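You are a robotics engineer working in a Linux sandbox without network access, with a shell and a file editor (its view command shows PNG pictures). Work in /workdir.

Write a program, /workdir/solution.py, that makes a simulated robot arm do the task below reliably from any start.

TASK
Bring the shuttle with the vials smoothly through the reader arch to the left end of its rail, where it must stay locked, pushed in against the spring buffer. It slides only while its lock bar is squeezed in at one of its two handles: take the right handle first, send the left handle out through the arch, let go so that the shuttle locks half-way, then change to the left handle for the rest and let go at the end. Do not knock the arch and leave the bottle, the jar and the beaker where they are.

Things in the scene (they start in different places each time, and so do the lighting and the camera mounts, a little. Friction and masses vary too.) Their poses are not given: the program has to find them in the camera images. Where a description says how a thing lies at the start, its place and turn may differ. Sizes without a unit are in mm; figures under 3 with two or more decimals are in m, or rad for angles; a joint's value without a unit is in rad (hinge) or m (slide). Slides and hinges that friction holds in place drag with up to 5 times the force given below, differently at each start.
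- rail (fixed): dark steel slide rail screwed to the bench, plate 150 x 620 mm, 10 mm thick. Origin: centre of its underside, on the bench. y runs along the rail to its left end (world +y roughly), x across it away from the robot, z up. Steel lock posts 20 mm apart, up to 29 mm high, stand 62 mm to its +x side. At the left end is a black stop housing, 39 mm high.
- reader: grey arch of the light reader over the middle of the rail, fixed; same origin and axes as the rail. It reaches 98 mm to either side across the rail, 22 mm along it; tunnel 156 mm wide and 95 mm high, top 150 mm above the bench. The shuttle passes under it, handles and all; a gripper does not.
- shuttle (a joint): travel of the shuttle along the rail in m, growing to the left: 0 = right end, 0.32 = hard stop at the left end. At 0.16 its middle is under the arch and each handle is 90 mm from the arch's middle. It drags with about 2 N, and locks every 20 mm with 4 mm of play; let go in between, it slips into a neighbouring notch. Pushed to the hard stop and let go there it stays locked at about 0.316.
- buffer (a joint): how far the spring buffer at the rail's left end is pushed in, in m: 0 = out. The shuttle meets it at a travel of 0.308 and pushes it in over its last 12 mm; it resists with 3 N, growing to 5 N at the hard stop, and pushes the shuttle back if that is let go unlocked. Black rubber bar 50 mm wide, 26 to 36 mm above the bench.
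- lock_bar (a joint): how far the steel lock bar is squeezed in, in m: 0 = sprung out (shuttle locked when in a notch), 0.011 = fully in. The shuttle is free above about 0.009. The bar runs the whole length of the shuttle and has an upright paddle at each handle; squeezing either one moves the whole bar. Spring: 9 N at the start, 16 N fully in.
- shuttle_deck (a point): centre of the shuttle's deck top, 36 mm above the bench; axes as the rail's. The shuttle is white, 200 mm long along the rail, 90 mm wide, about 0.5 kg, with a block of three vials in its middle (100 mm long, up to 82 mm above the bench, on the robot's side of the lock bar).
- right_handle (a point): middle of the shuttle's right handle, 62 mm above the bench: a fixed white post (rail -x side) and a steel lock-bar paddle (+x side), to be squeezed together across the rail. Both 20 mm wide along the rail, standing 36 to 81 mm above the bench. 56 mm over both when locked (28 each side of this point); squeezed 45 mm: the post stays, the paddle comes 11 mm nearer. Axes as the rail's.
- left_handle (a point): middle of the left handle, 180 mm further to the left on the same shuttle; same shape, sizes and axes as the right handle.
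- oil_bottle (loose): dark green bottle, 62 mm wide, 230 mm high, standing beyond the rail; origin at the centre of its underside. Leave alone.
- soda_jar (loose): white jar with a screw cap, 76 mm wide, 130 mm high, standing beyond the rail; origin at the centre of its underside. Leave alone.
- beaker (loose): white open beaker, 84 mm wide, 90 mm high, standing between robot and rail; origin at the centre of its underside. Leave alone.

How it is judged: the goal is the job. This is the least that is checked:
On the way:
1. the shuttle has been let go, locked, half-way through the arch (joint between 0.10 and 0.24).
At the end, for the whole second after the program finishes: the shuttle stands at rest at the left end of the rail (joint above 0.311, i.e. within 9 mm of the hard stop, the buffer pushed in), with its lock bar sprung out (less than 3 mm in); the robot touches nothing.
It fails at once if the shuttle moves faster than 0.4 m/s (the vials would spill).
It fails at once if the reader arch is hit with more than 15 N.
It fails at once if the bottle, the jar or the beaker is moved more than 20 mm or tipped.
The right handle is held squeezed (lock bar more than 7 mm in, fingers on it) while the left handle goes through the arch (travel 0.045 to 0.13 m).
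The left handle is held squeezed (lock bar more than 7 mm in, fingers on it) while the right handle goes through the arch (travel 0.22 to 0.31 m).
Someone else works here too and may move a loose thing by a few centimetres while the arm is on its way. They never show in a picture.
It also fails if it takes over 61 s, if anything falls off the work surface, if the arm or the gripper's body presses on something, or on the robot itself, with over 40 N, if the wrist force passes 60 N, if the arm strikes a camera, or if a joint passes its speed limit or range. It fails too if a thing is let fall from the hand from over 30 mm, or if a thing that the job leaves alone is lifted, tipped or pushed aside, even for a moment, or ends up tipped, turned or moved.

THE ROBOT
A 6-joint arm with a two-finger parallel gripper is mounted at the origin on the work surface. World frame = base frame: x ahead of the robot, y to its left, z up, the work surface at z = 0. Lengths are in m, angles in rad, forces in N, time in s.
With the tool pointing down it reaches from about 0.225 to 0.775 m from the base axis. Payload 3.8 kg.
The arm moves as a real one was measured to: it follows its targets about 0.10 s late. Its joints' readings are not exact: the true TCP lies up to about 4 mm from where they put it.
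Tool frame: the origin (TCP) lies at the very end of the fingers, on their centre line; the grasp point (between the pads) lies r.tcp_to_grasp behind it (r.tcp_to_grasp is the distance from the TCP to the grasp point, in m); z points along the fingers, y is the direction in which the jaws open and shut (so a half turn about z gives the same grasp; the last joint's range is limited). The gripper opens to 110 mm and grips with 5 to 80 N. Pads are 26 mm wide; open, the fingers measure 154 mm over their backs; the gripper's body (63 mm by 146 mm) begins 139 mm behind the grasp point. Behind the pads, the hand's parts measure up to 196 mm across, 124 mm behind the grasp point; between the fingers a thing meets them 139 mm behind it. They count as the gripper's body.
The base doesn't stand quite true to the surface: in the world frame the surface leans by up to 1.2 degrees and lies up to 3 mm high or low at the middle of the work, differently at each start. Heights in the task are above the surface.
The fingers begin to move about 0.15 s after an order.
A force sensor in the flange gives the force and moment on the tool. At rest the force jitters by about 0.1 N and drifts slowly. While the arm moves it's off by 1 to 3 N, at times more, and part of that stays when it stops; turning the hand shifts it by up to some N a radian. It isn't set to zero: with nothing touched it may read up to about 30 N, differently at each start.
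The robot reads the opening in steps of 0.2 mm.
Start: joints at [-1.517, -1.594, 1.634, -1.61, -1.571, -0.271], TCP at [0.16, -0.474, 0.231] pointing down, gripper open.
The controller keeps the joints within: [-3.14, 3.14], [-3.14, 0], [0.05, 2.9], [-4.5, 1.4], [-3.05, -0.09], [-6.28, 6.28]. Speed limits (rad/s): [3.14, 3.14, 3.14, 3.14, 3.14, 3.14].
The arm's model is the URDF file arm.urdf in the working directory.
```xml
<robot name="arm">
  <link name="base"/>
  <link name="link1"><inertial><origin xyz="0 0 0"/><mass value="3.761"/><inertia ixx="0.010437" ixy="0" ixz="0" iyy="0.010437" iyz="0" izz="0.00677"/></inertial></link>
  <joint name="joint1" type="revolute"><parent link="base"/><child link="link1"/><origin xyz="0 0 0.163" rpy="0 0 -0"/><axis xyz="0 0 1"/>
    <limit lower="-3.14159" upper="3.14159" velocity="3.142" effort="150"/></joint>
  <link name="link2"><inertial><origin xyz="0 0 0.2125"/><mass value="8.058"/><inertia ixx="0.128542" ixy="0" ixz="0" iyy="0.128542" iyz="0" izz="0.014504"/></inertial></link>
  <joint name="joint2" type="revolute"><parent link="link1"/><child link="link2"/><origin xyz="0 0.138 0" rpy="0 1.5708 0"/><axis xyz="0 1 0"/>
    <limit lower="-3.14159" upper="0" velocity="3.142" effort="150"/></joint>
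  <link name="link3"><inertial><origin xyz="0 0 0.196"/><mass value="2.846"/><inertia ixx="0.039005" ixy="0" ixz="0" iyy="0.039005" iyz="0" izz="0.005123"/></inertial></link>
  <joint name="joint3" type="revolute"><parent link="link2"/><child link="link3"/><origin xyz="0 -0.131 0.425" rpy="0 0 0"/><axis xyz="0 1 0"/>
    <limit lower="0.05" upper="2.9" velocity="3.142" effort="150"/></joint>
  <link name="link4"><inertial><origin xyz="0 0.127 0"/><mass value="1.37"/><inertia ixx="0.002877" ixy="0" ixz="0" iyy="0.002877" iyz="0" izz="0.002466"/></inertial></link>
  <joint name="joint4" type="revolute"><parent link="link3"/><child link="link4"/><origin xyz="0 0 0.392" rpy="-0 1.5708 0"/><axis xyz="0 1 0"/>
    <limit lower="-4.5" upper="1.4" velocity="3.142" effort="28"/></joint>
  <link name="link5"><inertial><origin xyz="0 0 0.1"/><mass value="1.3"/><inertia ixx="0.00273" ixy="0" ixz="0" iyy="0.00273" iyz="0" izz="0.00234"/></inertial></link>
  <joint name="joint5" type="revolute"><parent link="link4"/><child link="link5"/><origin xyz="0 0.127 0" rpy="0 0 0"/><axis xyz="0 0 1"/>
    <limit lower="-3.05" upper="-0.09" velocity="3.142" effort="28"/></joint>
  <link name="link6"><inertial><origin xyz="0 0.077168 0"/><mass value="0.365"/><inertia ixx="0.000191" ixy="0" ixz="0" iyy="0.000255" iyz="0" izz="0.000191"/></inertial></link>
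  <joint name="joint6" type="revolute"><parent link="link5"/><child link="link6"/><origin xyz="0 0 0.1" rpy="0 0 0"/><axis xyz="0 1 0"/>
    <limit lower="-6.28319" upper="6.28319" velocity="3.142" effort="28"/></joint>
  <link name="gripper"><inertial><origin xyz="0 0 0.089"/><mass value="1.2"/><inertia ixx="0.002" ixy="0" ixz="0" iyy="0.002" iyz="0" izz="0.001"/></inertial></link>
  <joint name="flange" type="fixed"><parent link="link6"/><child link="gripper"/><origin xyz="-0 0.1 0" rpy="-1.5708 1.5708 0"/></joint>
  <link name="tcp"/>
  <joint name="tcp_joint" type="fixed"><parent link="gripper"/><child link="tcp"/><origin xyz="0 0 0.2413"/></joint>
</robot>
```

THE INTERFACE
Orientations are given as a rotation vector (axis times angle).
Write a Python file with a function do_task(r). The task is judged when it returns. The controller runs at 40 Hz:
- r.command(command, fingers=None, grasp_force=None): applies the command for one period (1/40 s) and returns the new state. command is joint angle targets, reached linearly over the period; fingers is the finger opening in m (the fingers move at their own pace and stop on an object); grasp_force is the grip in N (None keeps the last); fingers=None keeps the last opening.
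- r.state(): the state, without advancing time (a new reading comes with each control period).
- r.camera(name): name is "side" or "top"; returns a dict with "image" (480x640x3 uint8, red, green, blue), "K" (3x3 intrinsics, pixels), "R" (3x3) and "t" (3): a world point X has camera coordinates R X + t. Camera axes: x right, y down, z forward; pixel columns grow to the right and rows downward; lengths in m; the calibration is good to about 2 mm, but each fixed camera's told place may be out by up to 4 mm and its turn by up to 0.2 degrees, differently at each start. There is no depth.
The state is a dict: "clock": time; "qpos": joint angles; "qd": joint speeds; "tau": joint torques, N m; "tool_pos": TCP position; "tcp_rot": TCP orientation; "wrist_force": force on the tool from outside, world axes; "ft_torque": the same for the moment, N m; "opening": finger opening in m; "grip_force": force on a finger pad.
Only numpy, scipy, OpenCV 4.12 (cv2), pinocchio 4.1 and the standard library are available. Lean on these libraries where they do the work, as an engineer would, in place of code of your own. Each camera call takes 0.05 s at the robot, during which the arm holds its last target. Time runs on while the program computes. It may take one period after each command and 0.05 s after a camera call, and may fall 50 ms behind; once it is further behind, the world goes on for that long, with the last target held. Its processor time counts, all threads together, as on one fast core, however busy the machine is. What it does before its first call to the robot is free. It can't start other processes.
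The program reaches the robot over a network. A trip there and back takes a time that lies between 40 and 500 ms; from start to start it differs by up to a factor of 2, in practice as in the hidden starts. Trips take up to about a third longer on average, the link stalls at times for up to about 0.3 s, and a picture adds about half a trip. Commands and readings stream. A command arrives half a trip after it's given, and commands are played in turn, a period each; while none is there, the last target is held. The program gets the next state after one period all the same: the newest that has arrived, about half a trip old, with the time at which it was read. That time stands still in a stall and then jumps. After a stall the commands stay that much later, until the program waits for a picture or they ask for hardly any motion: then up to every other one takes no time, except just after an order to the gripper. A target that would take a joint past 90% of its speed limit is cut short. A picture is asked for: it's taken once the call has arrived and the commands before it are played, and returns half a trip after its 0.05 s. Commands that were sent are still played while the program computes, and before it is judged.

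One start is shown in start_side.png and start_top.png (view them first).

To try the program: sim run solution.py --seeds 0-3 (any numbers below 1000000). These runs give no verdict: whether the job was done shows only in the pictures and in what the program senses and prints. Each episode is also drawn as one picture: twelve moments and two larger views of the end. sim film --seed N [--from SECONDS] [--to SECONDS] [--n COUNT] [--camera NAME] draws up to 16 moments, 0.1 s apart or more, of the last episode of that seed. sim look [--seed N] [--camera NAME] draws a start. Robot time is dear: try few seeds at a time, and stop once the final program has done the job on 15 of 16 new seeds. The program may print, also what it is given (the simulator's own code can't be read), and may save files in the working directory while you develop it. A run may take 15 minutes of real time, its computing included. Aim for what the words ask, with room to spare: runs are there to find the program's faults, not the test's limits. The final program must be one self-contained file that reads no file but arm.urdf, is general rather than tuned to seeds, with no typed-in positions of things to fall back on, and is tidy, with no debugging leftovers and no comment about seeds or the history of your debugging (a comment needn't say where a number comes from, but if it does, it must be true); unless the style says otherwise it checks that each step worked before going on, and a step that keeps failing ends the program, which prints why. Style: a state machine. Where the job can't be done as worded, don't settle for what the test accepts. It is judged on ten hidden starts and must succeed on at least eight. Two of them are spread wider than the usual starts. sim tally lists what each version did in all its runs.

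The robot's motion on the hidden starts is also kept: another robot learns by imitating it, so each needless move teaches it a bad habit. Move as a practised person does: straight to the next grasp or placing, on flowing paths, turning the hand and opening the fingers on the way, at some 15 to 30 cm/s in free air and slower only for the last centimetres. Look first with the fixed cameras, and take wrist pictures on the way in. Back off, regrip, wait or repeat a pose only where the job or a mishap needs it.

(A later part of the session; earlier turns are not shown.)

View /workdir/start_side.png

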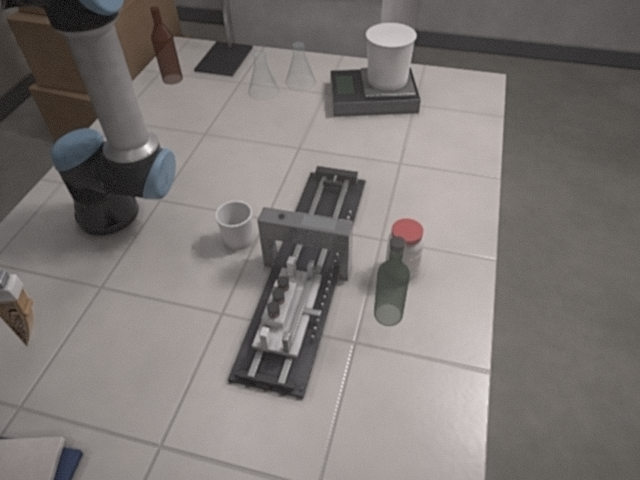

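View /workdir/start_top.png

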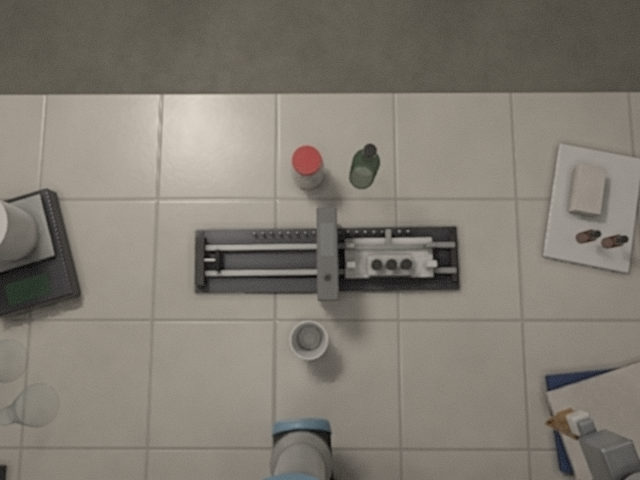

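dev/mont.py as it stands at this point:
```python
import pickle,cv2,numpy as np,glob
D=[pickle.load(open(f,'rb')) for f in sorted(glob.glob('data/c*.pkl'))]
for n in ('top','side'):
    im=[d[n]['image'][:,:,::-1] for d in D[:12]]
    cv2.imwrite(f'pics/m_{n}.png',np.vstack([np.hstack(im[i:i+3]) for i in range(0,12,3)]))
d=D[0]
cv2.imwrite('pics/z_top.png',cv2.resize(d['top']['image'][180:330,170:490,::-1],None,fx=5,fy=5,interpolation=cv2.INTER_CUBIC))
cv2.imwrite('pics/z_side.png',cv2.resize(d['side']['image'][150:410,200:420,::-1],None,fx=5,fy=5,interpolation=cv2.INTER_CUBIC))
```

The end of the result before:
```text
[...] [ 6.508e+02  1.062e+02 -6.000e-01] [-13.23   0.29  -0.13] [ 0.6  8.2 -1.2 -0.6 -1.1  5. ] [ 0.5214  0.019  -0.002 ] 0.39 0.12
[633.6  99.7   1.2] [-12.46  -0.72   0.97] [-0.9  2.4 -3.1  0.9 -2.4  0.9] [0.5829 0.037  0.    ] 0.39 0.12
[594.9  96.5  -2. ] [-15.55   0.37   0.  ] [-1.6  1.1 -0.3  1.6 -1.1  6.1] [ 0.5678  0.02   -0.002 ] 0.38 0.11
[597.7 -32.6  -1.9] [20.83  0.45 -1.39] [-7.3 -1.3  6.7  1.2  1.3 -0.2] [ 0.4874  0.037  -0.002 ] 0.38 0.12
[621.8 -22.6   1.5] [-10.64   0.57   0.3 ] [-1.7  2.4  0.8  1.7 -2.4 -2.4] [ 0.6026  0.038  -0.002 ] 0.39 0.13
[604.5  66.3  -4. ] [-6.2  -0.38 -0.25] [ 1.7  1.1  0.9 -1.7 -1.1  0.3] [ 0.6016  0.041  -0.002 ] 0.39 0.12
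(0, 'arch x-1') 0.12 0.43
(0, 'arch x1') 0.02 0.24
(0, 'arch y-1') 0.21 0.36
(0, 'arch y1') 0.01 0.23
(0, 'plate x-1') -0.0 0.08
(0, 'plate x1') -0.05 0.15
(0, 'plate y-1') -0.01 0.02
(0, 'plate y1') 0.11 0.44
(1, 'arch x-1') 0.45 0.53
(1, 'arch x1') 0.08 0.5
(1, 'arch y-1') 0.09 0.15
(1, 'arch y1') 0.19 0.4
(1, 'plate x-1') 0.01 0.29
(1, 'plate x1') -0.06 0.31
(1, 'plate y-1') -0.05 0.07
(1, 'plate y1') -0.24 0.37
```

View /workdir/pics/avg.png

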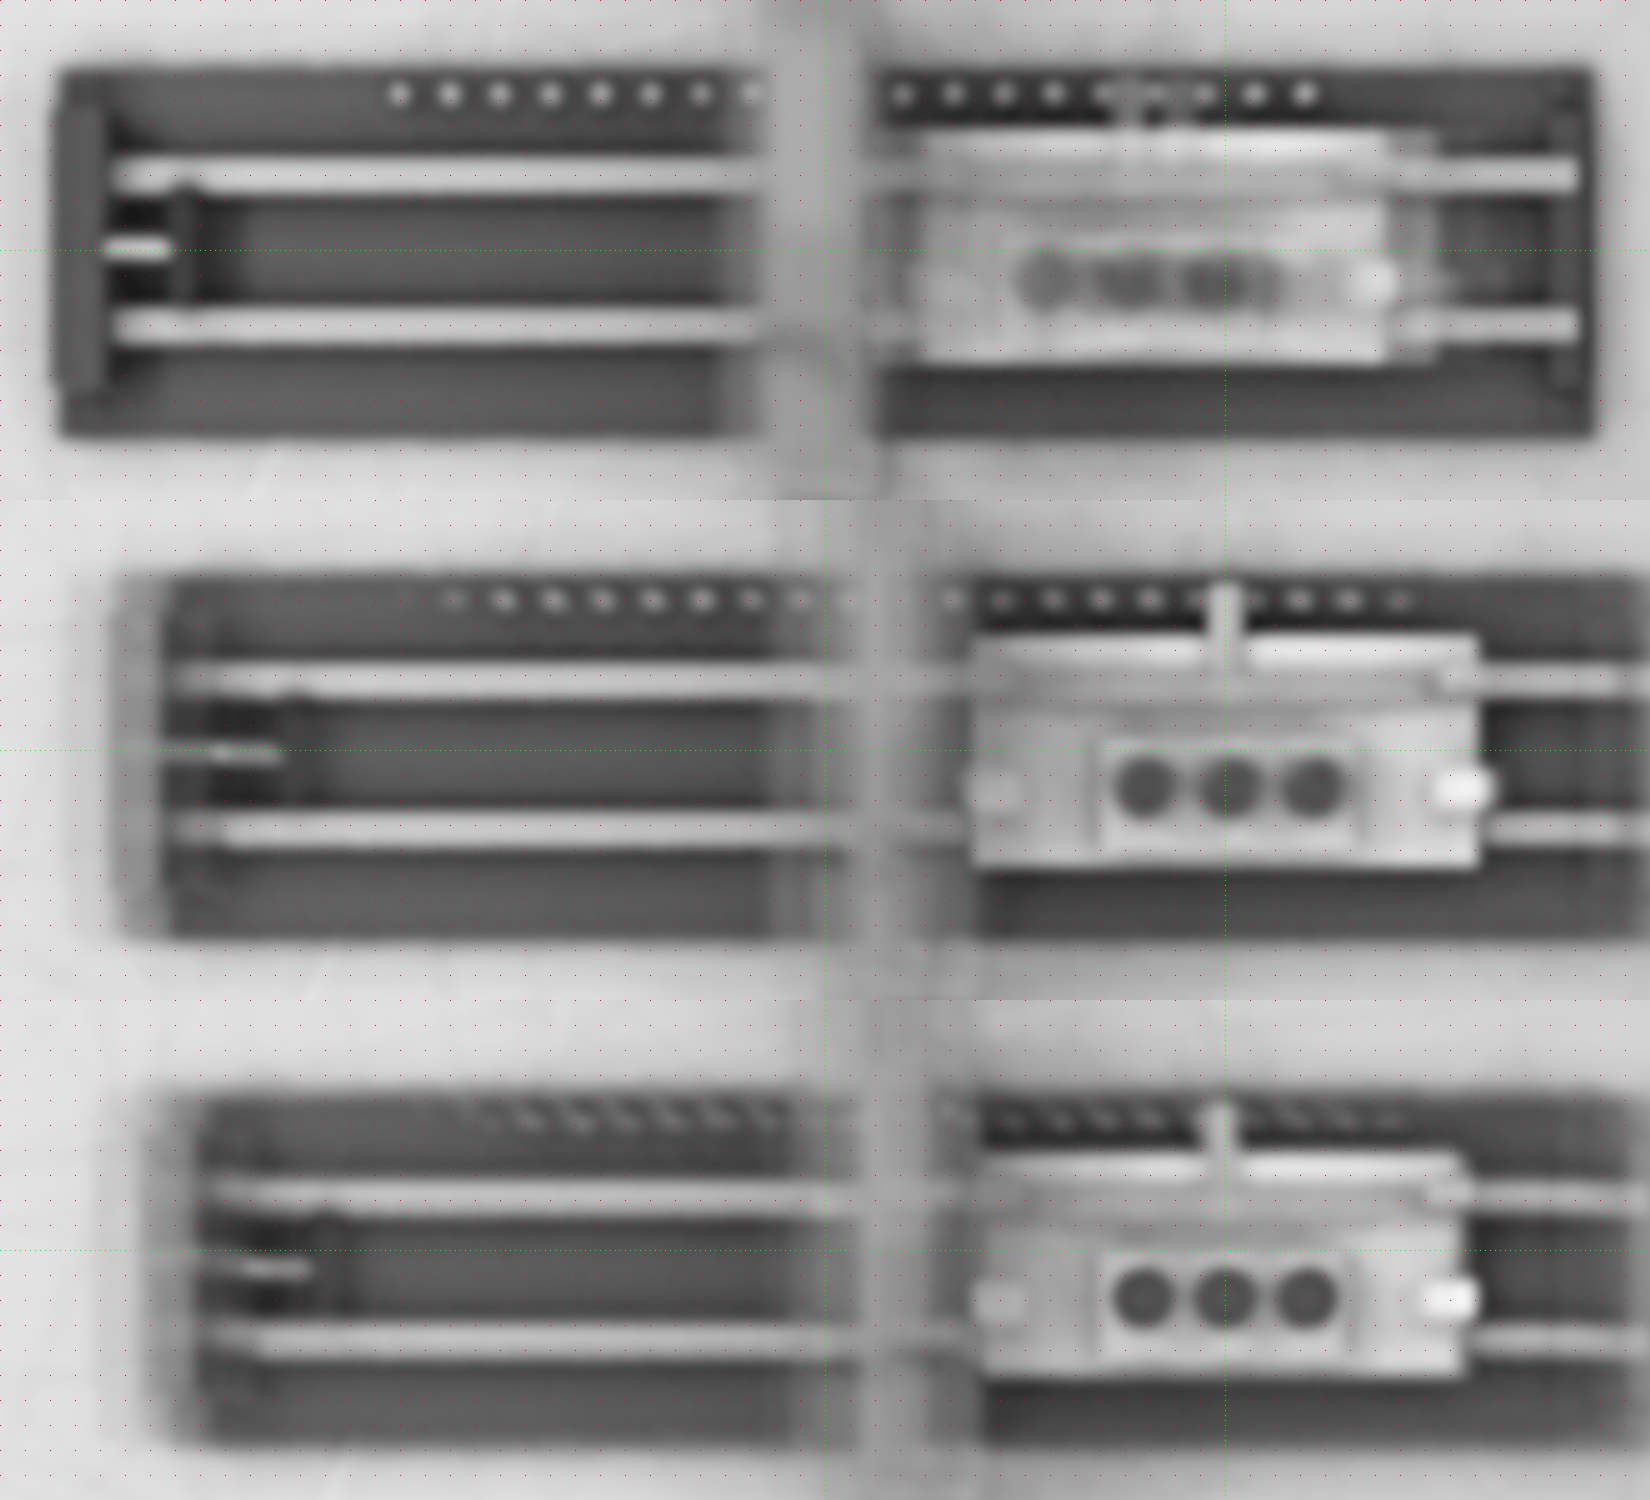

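```bash
cd /workdir; cat > solution.py <<'E'
"""Slide the vial shuttle through the reader arch and lock it at the left end of its rail."""
import cv2
import numpy as np
import pinocchio as pin
from scipy.ndimage import gaussian_filter1d
from scipy.optimize import least_squares
from scipy.spatial.transform import Rotation, Slerp

DT = 1 / 40

# Rail frame: x across the rail, y along it to the left, z up. Lengths in m.
PLATE = (0.075, 0.31, 0.010)            # half width, half length, height
ARCH = (0.098, 0.022, 0.150)            # half width, half length, height
HOUSING_TOP = 0.039
HALF_WAY, HARD_STOP, NOTCH = 0.16, 0.32, 0.02
HANDLE_Y = {"right": -0.09, "left": 0.09}       # from the shuttle's middle
HANDLE_TOP = 0.081
SQUEEZED_WIDTH = 0.045
SQUEEZED_X = -0.0055                    # middle of a squeezed handle
VIAL_CAPS = np.array([[-0.019, y, 0.082] for y in (-0.0325, 0.0, 0.0325)])

GRIP_Z = 0.050                          # fingertips on a handle
OPENING = {"right": 0.096, "left": 0.088}
TOUCH_FORCE, GRIP_FORCE = 22.0, 35.0


class Failure(Exception):
    """A step has not worked and cannot be put right."""


# ---------------------------------------------------------------- vision

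class Rail:
    """Pose of the rail in the world: x, y, z, yaw, pitch, roll."""

    def __init__(self, pose):
        self.origin = np.array(pose[:3], float)
        self.axes = Rotation.from_euler("ZYX", pose[3:6]).as_matrix()

    def to_world(self, points):
        return np.asarray(points) @ self.axes.T + self.origin

    def from_world(self, points):
        return (np.asarray(points) - self.origin) @ self.axes


class View:
    """A grey picture and its camera; `shift` corrects the camera's told place."""

    def __init__(self, shot, shift=(0.0, 0.0, 0.0)):
        self.grey = cv2.GaussianBlur(shot["image"].astype(np.float32).mean(2), (0, 0), 0.6)
        self.K, self.R = np.asarray(shot["K"]), np.asarray(shot["R"])
        self.told_eye = -self.R.T @ shot["t"]
        self.shift = np.array(shift)

    @property
    def eye(self):
        return self.told_eye + self.shift

    def project(self, points):
        p = (points - self.eye) @ (self.K @ self.R).T
        return p[..., :2] / p[..., 2:]

    def sample(self, pixels):
        pixels = pixels.astype(np.float32)
        return cv2.remap(self.grey, pixels[..., 0], pixels[..., 1], cv2.INTER_LINEAR,
                         borderMode=cv2.BORDER_REPLICATE)


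def search_plate(view):
    """Rough rail pose: the best match of a dark rectangle in a plan view of the bench."""
    cell, half, band = 0.008, 42, 0.024
    xs, ys = np.arange(-0.05, 1.12, cell), np.arange(-0.66, 0.66, cell)
    grid = np.stack(np.meshgrid(xs, ys, [PLATE[2]], indexing="ij"), -1)[:, :, 0]
    plan = np.log(cv2.GaussianBlur(view.sample(view.project(grid)), (0, 0), 0.6) + 10)
    u, v = np.mgrid[-half:half + 1, -half:half + 1] * cell
    best, pose = -np.inf, None
    for yaw in np.radians(np.arange(-81, 82, 3)):
        c, s = np.cos(yaw), np.sin(yaw)
        out = np.maximum(np.abs(c * u + s * v) - PLATE[0], np.abs(c * v - s * u) - PLATE[1])
        rim, plate = (out > 0) & (out < band), (out < 0) & (out > -band)
        template = (rim / rim.sum() - plate / plate.sum()).astype(np.float32)
        _, score, _, (j, i) = cv2.minMaxLoc(cv2.matchTemplate(plan, template, cv2.TM_CCORR))
        if score > best:
            best, pose = score, [xs[i + half], ys[j + half], 0.0, yaw, 0.0, 0.0]
    return np.array(pose)


def hidden(eye, points, boxes):
    """Which of the points a box (low corner, high corner) hides from the eye."""
    mask = np.zeros(len(points), bool)
    for low, high in boxes:
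        a, b = (low - points) / (eye - points), (high - points) / (eye - points)
        mask |= np.minimum(a, b).max(1).clip(0) < np.maximum(a, b).min(1)
    return mask


def outline(eye):
    """Visible edge points of plate and arch in the rail frame.

    Returns points, edge directions, outward normals, and whether the outside is known to be brighter.
    """
    (px, py, pz), (ax, ay, az) = PLATE, ARCH
    lines = [((-0.05, py, HOUSING_TOP), (0.05, py, HOUSING_TOP), (0, 1, 0), 20)]
    z = 0.0 if eye[1] < -py else pz
    lines.append(((-0.07, -py, z), (0.07, -py, z), (0, -1, 0), 28))
    for side in (-1, 1):
        z = 0.0 if side * eye[0] > px else pz
        lines += [((side * px, -0.30, z), (side * px, 0.29, z), (side, 0, 0), 74),
                  ((side * ax, -0.018, az), (side * ax, 0.018, az), (side, 0, 0), 9),
                  ((-0.092, side * ay, az), (0.092, side * ay, az), (0, side, 0), 30)]
    points = np.vstack([np.linspace(a, b, n) for a, b, _, n in lines])
    normals = np.vstack([np.tile(normal, (n, 1)) for _, _, normal, n in lines])
    low = points[:, 2] < az
    arch_and_shuttle = np.array([[(-0.103, -0.027, 0), (0.103, 0.027, 0.155)],
                                 [(-0.045, -0.265, 0.02), (0.045, -0.015, 0.085)]])
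    seen = ~(low & hidden(eye, points, arch_and_shuttle))
    return points[seen], np.cross(normals[seen], (0, 0, 1)), normals[seen], low[seen]


def match_edges(view, rail, reach):
    """Find the outline within `reach` pixels: model points, their pixels and the edge normals."""
    points, along, outward, signed = outline(rail.from_world(view.eye))
    pixels = view.project(rail.to_world(points))
    tangent = view.project(rail.to_world(points + 1e-3 * along)) - pixels
    tangent /= np.linalg.norm(tangent, axis=1, keepdims=True)
    normal = tangent[:, ::-1] * (-1, 1)
    outside = view.project(rail.to_world(points + 1e-3 * outward)) - pixels
    normal *= np.sign((outside * normal).sum(1, keepdims=True))
    steps = np.arange(-reach - 0.5, reach + 0.51, 0.25)
    scan = pixels[:, None] + steps[:, None] * normal[:, None]
    profile = np.mean([view.sample(scan + k * tangent[:, None]) for k in (-1, 0, 1)], 0)
    slope = profile[:, 4:] - profile[:, :-4]
    slope = gaussian_filter1d(np.where(signed[:, None], slope, np.abs(slope)), 1.5, axis=1)
    peak = slope.argmax(1)
    found = (peak > 0) & (peak < slope.shape[1] - 1) & (slope.max(1) > 4)
    return points[found], (pixels + steps[peak + 2, None] * normal)[found], normal[found]


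def fit_rail(views, pose):
    """Fit the rail's pose and each camera's shift. Returns the rail and its count of well-fitting edge points."""
    def apply(x):
        for view, shift in zip(views, x[6:].reshape(-1, 3)):
            view.shift = shift
        return Rail(x)

    def edge_errors(x, matches):
        rail = apply(x)
        return [((view.project(rail.to_world(points)) - pixels) * normal).sum(1)
                for view, (points, pixels, normal) in zip(views, matches)]

    def residuals(x, matches):
        return np.concatenate(edge_errors(x, matches) + [x[2:3] / 0.003, x[4:6] / 0.010, x[6:] / 0.003])

    def loss(z):
        """Robust for the edges, quadratic for the priors."""
        w = 1 + z / 0.25
        rho = np.array([0.25 * np.log(w), 1 / w, -4 / w ** 2])
        rho[:, -9:] = [z[-9:], np.ones(9), np.zeros(9)]
        return rho

    x = np.r_[pose, np.zeros(6)]
    for reach in (7, 4, 2.5, 2):
        rail = apply(x)
        matches = [match_edges(view, rail, reach) for view in views]
        x = least_squares(residuals, x, args=(matches,), loss="soft_l1" if reach > 3 else loss,
                          x_scale=0.01, max_nfev=12).x
    return apply(x), min((np.abs(e) < 1).sum() for e in edge_errors(x, matches))


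def find_shuttle(view, rail):
    """The shuttle's travel, from its three dark vial caps, and the contrast of the weakest cap."""
    travels = np.arange(-0.02, 0.34, 0.001)
    angles = np.linspace(0, 2 * np.pi, 12, endpoint=False)
    ring = np.c_[np.cos(angles), np.sin(angles), 0 * angles]

    def brightness(radius):
        points = (VIAL_CAPS[:, None] + radius * ring).reshape(-1, 3)
        points = points + np.outer(travels - HALF_WAY, (0, 1, 0))[:, None]
        values = np.log(view.sample(view.project(rail.to_world(points))) + 10)
        return values.reshape(len(travels), len(VIAL_CAPS), -1).mean(2)

    contrast = (brightness(0.016) - brightness(0.008)).min(1)
    contrast = gaussian_filter1d(contrast, 1.0)
    return travels[contrast.argmax()], contrast.max()


# ---------------------------------------------------------------- motion

def timed(path, speed, accel=0.8):
    """Points of a path, one per period, from rest to rest; `speed` is the limit at each point."""
    gaps = np.linalg.norm(np.diff(path, axis=0), axis=1)
    v = np.broadcast_to(speed, len(path)).astype(float)
    v[0] = v[-1] = 0.0
    for i in range(1, len(v)):
        v[i] = min(v[i], np.sqrt(v[i - 1] ** 2 + 2 * accel * gaps[i - 1]))
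    for i in range(len(v) - 2, -1, -1):
        v[i] = min(v[i], np.sqrt(v[i + 1] ** 2 + 2 * accel * gaps[i]))
    times = np.r_[0, np.cumsum(2 * gaps / (v[:-1] + v[1:]))]
    ticks = np.arange(-2 * DT, times[-1] + 4 * DT, DT)
    points = np.stack([np.interp(ticks, times, axis) for axis in path.T], 1)
    return gaussian_filter1d(points, 1.5, axis=0, mode="nearest", radius=3)


def bezier(*controls, count=120):
    t = np.linspace(0, 1, count)[:, None]
    points = [np.asarray(c, float) for c in controls]
    while len(points) > 1:
        points = [(1 - t) * a + t * b for a, b in zip(points, points[1:])]
    return points[0]


def join(*pieces):
    return np.vstack([pieces[0]] + [piece[1:] for piece in pieces[1:]])


class Arm:
    """Streams TCP poses to the robot."""

    def __init__(self, r):
        self.r = r
        self.model = pin.buildModelFromUrdf("arm.urdf")
        self.data = self.model.createData()
        self.tcp = self.model.getFrameId("tcp")
        self.state = r.state()
        self.q = np.array(self.state["qpos"])
        self.position = np.array(self.state["tool_pos"])
        self.rotation = Rotation.from_rotvec(self.state["tcp_rot"]).as_matrix()

    def solve(self, position, rotation, q):
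        goal = pin.SE3(rotation, position)
        for _ in range(30):
            jacobian = pin.computeFrameJacobian(self.model, self.data, q, self.tcp)
            pin.framesForwardKinematics(self.model, self.data, q)
            error = pin.log(self.data.oMf[self.tcp].actInv(goal)).vector
            if np.linalg.norm(error) < 1e-6:
                return q
            q = q + np.linalg.solve(jacobian.T @ jacobian + 1e-6 * np.eye(6), jacobian.T @ error)
        raise Failure("the pose at %s is out of reach" % position.round(3))

    def step(self, position=None, rotation=None, fingers=None, force=None):
        if position is not None:
            self.position = position
        if rotation is not None:
            self.rotation = rotation
        self.q = self.solve(self.position, self.rotation, self.q)
        self.state = self.r.command(self.q, fingers=fingers, grasp_force=force)


# ---------------------------------------------------------------- the job

class Job:
    def __init__(self, r):
        self.r = r
        self.arm = Arm(r)
        self.handle = "right"
        self.offset = np.zeros(3)
        self.zero = np.zeros(3)

    def force(self):
        return (self.arm.state["wrist_force"] - self.zero) @ self.rail.axes

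    def grip_point(self, travel):
        return np.array([SQUEEZED_X, travel - HALF_WAY + HANDLE_Y[self.handle], GRIP_Z])

    def go(self, point, **kw):
        self.arm.step(self.rail.to_world(point + self.offset), **kw)

    def look(self):
        self.views = [View(self.r.camera(name)) for name in ("top", "side")]
        self.rail, support = fit_rail(self.views, search_plate(self.views[0]))
        self.travel, contrast = find_shuttle(self.views[0], self.rail)
        print(self.rail.origin, support, self.travel, contrast)
        return self.reach

    def reach(self):
        goal = self.grip_point(self.travel)
        start = self.rail.from_world(self.arm.position)
        above = goal + (0, 0, 0.05)
        path = join(bezier(start, (start + above) / 2 + (0, 0, 0.05), above + (0, 0, 0.09), above),
                    bezier(above, goal, count=25))
        points = timed(path, np.interp(path[:, 2], [0.085, 0.16], [0.09, 0.28]))
        down = self.rail.axes @ np.array([[0, 1, 0], [1, 0, 0], [0, 0, -1.0]])
        turn = Slerp([0, 1], Rotation.from_matrix([self.arm.rotation, down]))
        share = np.clip(np.linspace(0, 1.4, len(points)), 0, 1)
        for point, rotation in zip(points, turn(share ** 2 * (3 - 2 * share)).as_matrix()):
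            self.go(point, rotation=rotation, fingers=OPENING["right"])
        return self.squeeze

    def comply(self, gain=0.0002):
        f = self.force() * (1, 0, 1)
        self.offset += gain * DT * np.sign(f) * np.maximum(np.abs(f) - 1.5, 0)

    def squeeze(self):
        goal = self.grip_point(self.travel)
        for i in range(10):
            self.go(goal)
        self.zero = self.arm.state["wrist_force"].copy()
        for i in range(50):
            self.go(goal, fingers=0.03, force=TOUCH_FORCE)
        for i in range(60):
            self.comply()
            self.go(goal)
        for i in range(20):
            self.comply()
            self.go(goal, force=GRIP_FORCE)
        return self.slide

    def slide(self):
        if abs(self.arm.state["opening"] - SQUEEZED_WIDTH) > 0.003:
            raise Failure("not squeezed")
        end = HALF_WAY if self.handle == "right" else HARD_STOP + 0.01
        path = bezier(self.grip_point(self.travel), self.grip_point(end))
        speed = np.interp(path[:, 1], [0.225, 0.243], [0.10, 0.008])
        for point in timed(path, speed, 0.3):
            self.comply()
            self.go(point)
            if self.force()[1] < -25:
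                break
        self.travel = point[1] + HALF_WAY - HANDLE_Y[self.handle]
        return self.release

    def release(self):
        for i in range(20):
            self.arm.step()
        for i in range(40):
            self.arm.step(fingers=OPENING["left"])
        return self.cross if self.handle == "right" else self.retreat

    def cross(self):
        start = self.grip_point(self.travel)
        self.handle = "left"
        goal = self.grip_point(self.travel)
        up = np.array([0, 0, 0.05])
        path = join(bezier(start, start + up, count=25),
                    bezier(start + up, start + 3.4 * up, goal + 3.4 * up, goal + up),
                    bezier(goal + up, goal, count=25))
        for point in timed(path, np.interp(path[:, 2], [0.085, 0.16], [0.09, 0.25])):
            self.go(point)
        return self.squeeze

    def retreat(self):
        start = self.grip_point(self.travel)
        for point in timed(bezier(start, start + (0, 0, 0.08)), 0.2):
            self.go(point)
        for name, old in zip(("top", "side"), self.views):
            print(find_shuttle(View(self.r.camera(name), old.shift), self.rail))


def do_task(r):
    job = Job(r)
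    state = job.look
    try:
        while state:
            state = state()
    except Failure as why:
        print("Stopped in '%s': %s" % (state.__name__, why))
E
cat > dev/tail.py <<'E'

# ---- logging wrapper (development only)
import pickle, os, sys
_do = do_task
class _R:
    def __init__(s, r): s.r=r; s.log=[]; s.shots=[]; s.tcp_to_grasp=r.tcp_to_grasp
    def state(s): return s.r.state()
    def camera(s,n):
        c=s.r.camera(n); s.shots.append((n,len(s.log),c)); return c
    def command(s,q,fingers=None,grasp_force=None):
        st=s.r.command(q,fingers=fingers,grasp_force=grasp_force)
        f=sys._getframe(); names=[]; job=None
        while f:
            o=f.f_locals.get('self')
            if type(o).__name__=='Job': job=o; names.append(f.f_code.co_name)
            f=f.f_back
        names=[n for n in names if n!='run']
        s.job=job
        s.log.append(dict(st,q=np.array(q),fingers=fingers,name=names[-1],goal=job.arm.position.copy(),zero=job.zero.copy(),offset=job.offset.copy()))
        return st
def do_task(r):
    w=_R(r)
    try: _do(w)
    finally:
        i=len(os.listdir('logs')); print('log',i)
        j=getattr(w,'job',None)
        pickle.dump(dict(log=w.log,shots=w.shots,origin=j and j.rail.origin,axes=j and j.rail.axes),open('logs/l%03d.pkl'%i,'wb'))
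E
cat > dev/run.sh <<'E'
cd /workdir; mkdir -p logs; cat ${2:-solution.py} dev/tail.py > dev/logged.py; sim run dev/logged.py --seeds $1
E
cat > dev/chk.py <<'E'
import sys,pickle,glob,time; sys.path.insert(0,'.')
from solution import *
for f in sorted(glob.glob('data/c*.pkl')):
    d=pickle.load(open(f,'rb')); t=time.process_time()
    v=[View(d['top']),View(d['side'])]; p=search_plate(v[0]); t1=time.process_time()
    rail,n=fit_rail(v,p); t2=time.process_time()
    print(np.round(rail.origin*1e3,1),Rotation.from_matrix(rail.axes).as_euler('ZYX',degrees=True).round(2),n,np.round(np.r_[v[0].shift,v[1].shift]*1e3,1),np.round([find_shuttle(x,rail) for x in v],3).ravel(),round(t1-t,2),round(t2-t1,2))
E
python3 dev/chk.py; python3 -c "import matplotlib"
```

```text
[ 544.1 -121.9   -2.7] [-42.34   0.05  -0.2 ] 175 [-3.3  1.1  3.2  3.3 -1.1 -0.5] [0.04  0.521 0.005 0.051] 0.41 0.09
[493.3 109.2  -3.6] [ 9.66  1.   -0.6 ] 189 [ 1.3 -3.4  3.8 -1.3  3.4 -0.2] [0.016 0.507 0.004 0.337] 0.38 0.07
[452.5   0.6  -2.1] [23.86 -0.36  0.23] 179 [ 0.  -1.   5.3 -0.   1.  -3.2] [0.02  0.625 0.    0.352] 0.37 0.07
[461.6 -28.5  -4.1] [12.12 -0.37  0.02] 214 [-0.7  1.9  2.6  0.7 -1.9  1.5] [0.017 0.636 0.007 0.351] 0.38 0.08
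[537.4 -41.3  -6.2] [-11.53  -0.88  -0.38] 190 [-0.1  2.3  3.3  0.1 -2.3  3. ] [0.    0.611 0.297 0.204] 0.37 0.07
[445.7  77.7  -1.6] [41.73  0.34 -0.09] 168 [-0.7  1.1  3.   0.7 -1.1 -1.4] [0.041 0.616 0.035 0.304] 0.37 0.07
[651.  101.1  -2.8] [-13.19   0.23  -0.54] 185 [ 0.4  3.6  1.7 -0.4 -3.6  1.2] [0.019 0.511 0.338 0.138] 0.37 0.07
[ 6.338e+02  9.850e+01 -2.000e-01] [-12.4   -0.52   0.46] 180 [-1.3  1.7  1.2  1.3 -1.7 -1. ] [0.037 0.575 0.036 0.072] 0.37 0.08
[594.9  95.3  -5.6] [-15.45   0.33  -0.55] 198 [-2.   0.9  2.8  2.  -0.9  2.7] [0.02  0.532 0.294 0.207] 0.36 0.06
[599.9 -31.6  -1.2] [20.93  0.45 -0.78] 193 [-3.9 -1.2  1.6  3.9  1.2 -0.4] [0.036 0.473 0.016 0.214] 0.36 0.08
[ 6.217e+02 -2.300e+01  1.000e-01] [-10.62   0.43  -0.14] 162 [-1.9  2.6  2.   1.9 -2.6 -2.2] [0.039 0.579 0.162 0.05 ] 0.36 0.08
[604.5  65.7  -3.7] [-6.18 -0.24 -0.57] 199 [ 1.6  0.9  2.7 -1.6 -0.9  0.9] [0.04  0.554 0.036 0.182] 0.36 0.06
Traceback (most recent call last):
  File "<string>", line 1, in <module>
    import matplotlib
ModuleNotFoundError: No module named 'matplotlib'
```

```bash
cd /workdir; cat > dev/h.py <<'E'
import sys,pickle,glob
src=open('solution.py').read()
D=[pickle.load(open(f,'rb')) for f in sorted(glob.glob('data/c*.pkl'))]
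P=None
for y in (.31,.308,.306,.304,.302):
    g={}; exec(src.replace("(-0.05, py, HOUSING_TOP), (0.05, py, HOUSING_TOP)",f"(-0.05, {y}, HOUSING_TOP), (0.05, {y}, HOUSING_TOP)"),g); np=g['np']
    if P is None: P=[g['search_plate'](g['View'](d['top'])) for d in D]
    o=[]
    for d,p in zip(D,P):
        v=[g['View'](d['top']),g['View'](d['side'])]
        rail,n=g['fit_rail'](v,p); s=g['find_shuttle'](v[0],rail)[0]
        o.append(np.r_[rail.origin[2]*1e3,g['Rotation'].from_matrix(rail.axes).as_euler('ZYX',degrees=True)[1:],v[0].shift*1e3,v[1].shift*1e3,n,(s-round(s/.02)*.02)*1e3])
    print(y,np.mean(o,0).round(2),'\n     ',np.std(o,0).round(2))
import cv2
ims=[]
for d,p in zip(D[:8],P):
    v=[g['View'](d['top']),g['View'](d['side'])]; rail,n=g['fit_rail'](v,p)
    u=v[1].project(rail.to_world([0,.29,.02])).astype(int)
    ims.append(cv2.resize(d['side']['image'][u[1]-30:u[1]+30,u[0]-40:u[0]+40,::-1],None,fx=6,fy=6,interpolation=cv2.INTER_CUBIC))
cv2.imwrite('pics/h.png',np.vstack([np.hstack(ims[:4]),np.hstack(ims[4:])]))
E
python3 dev/h.py
```

View /workdir/pics/h.png

```text
0.31 [-2.81e+00  4.00e-02 -2.60e-01 -8.80e-01  8.70e-01  2.77e+00  8.80e-01
 -8.70e-01  3.00e-02  1.86e+02 -1.25e+00] 
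      [ 1.88  0.5   0.36  1.63  1.83  1.06  1.63  1.83  1.8  13.78  1.69]
0.308 [-2.7700e+00  4.0000e-02 -1.3000e-01 -9.1000e-01  9.7000e-01  3.1700e+00
  9.1000e-01 -9.7000e-01 -4.0000e-01  1.8625e+02 -1.0000e+00] 
      [ 1.56  0.51  0.34  1.76  1.7   1.28  1.76  1.7   2.15 14.98  1.58]
0.306 [-1.8600e+00  3.0000e-02  6.0000e-02 -7.6000e-01  9.0000e-01  1.6800e+00
  7.6000e-01 -9.0000e-01  1.7000e-01  1.8775e+02 -1.0800e+00] 
      [ 1.52  0.5   0.35  1.68  1.69  1.32  1.68  1.69  2.19 14.56  1.55]
0.304 [-7.3000e-01  2.0000e-02  2.7000e-01 -5.9000e-01  8.1000e-01 -2.4000e-01
  5.9000e-01 -8.1000e-01  9.8000e-01  1.8825e+02 -1.2500e+00] 
      [ 1.56  0.49  0.35  1.62  1.69  1.37  1.62  1.69  2.27 14.64  1.53]
0.302 [  0.44   0.     0.48  -0.39   0.69  -2.2    0.39  -0.69   1.75 187.83
  -1.42] 
      [ 1.62  0.47  0.36  1.53  1.72  1.28  1.53  1.72  2.33 15.03  1.55]
```

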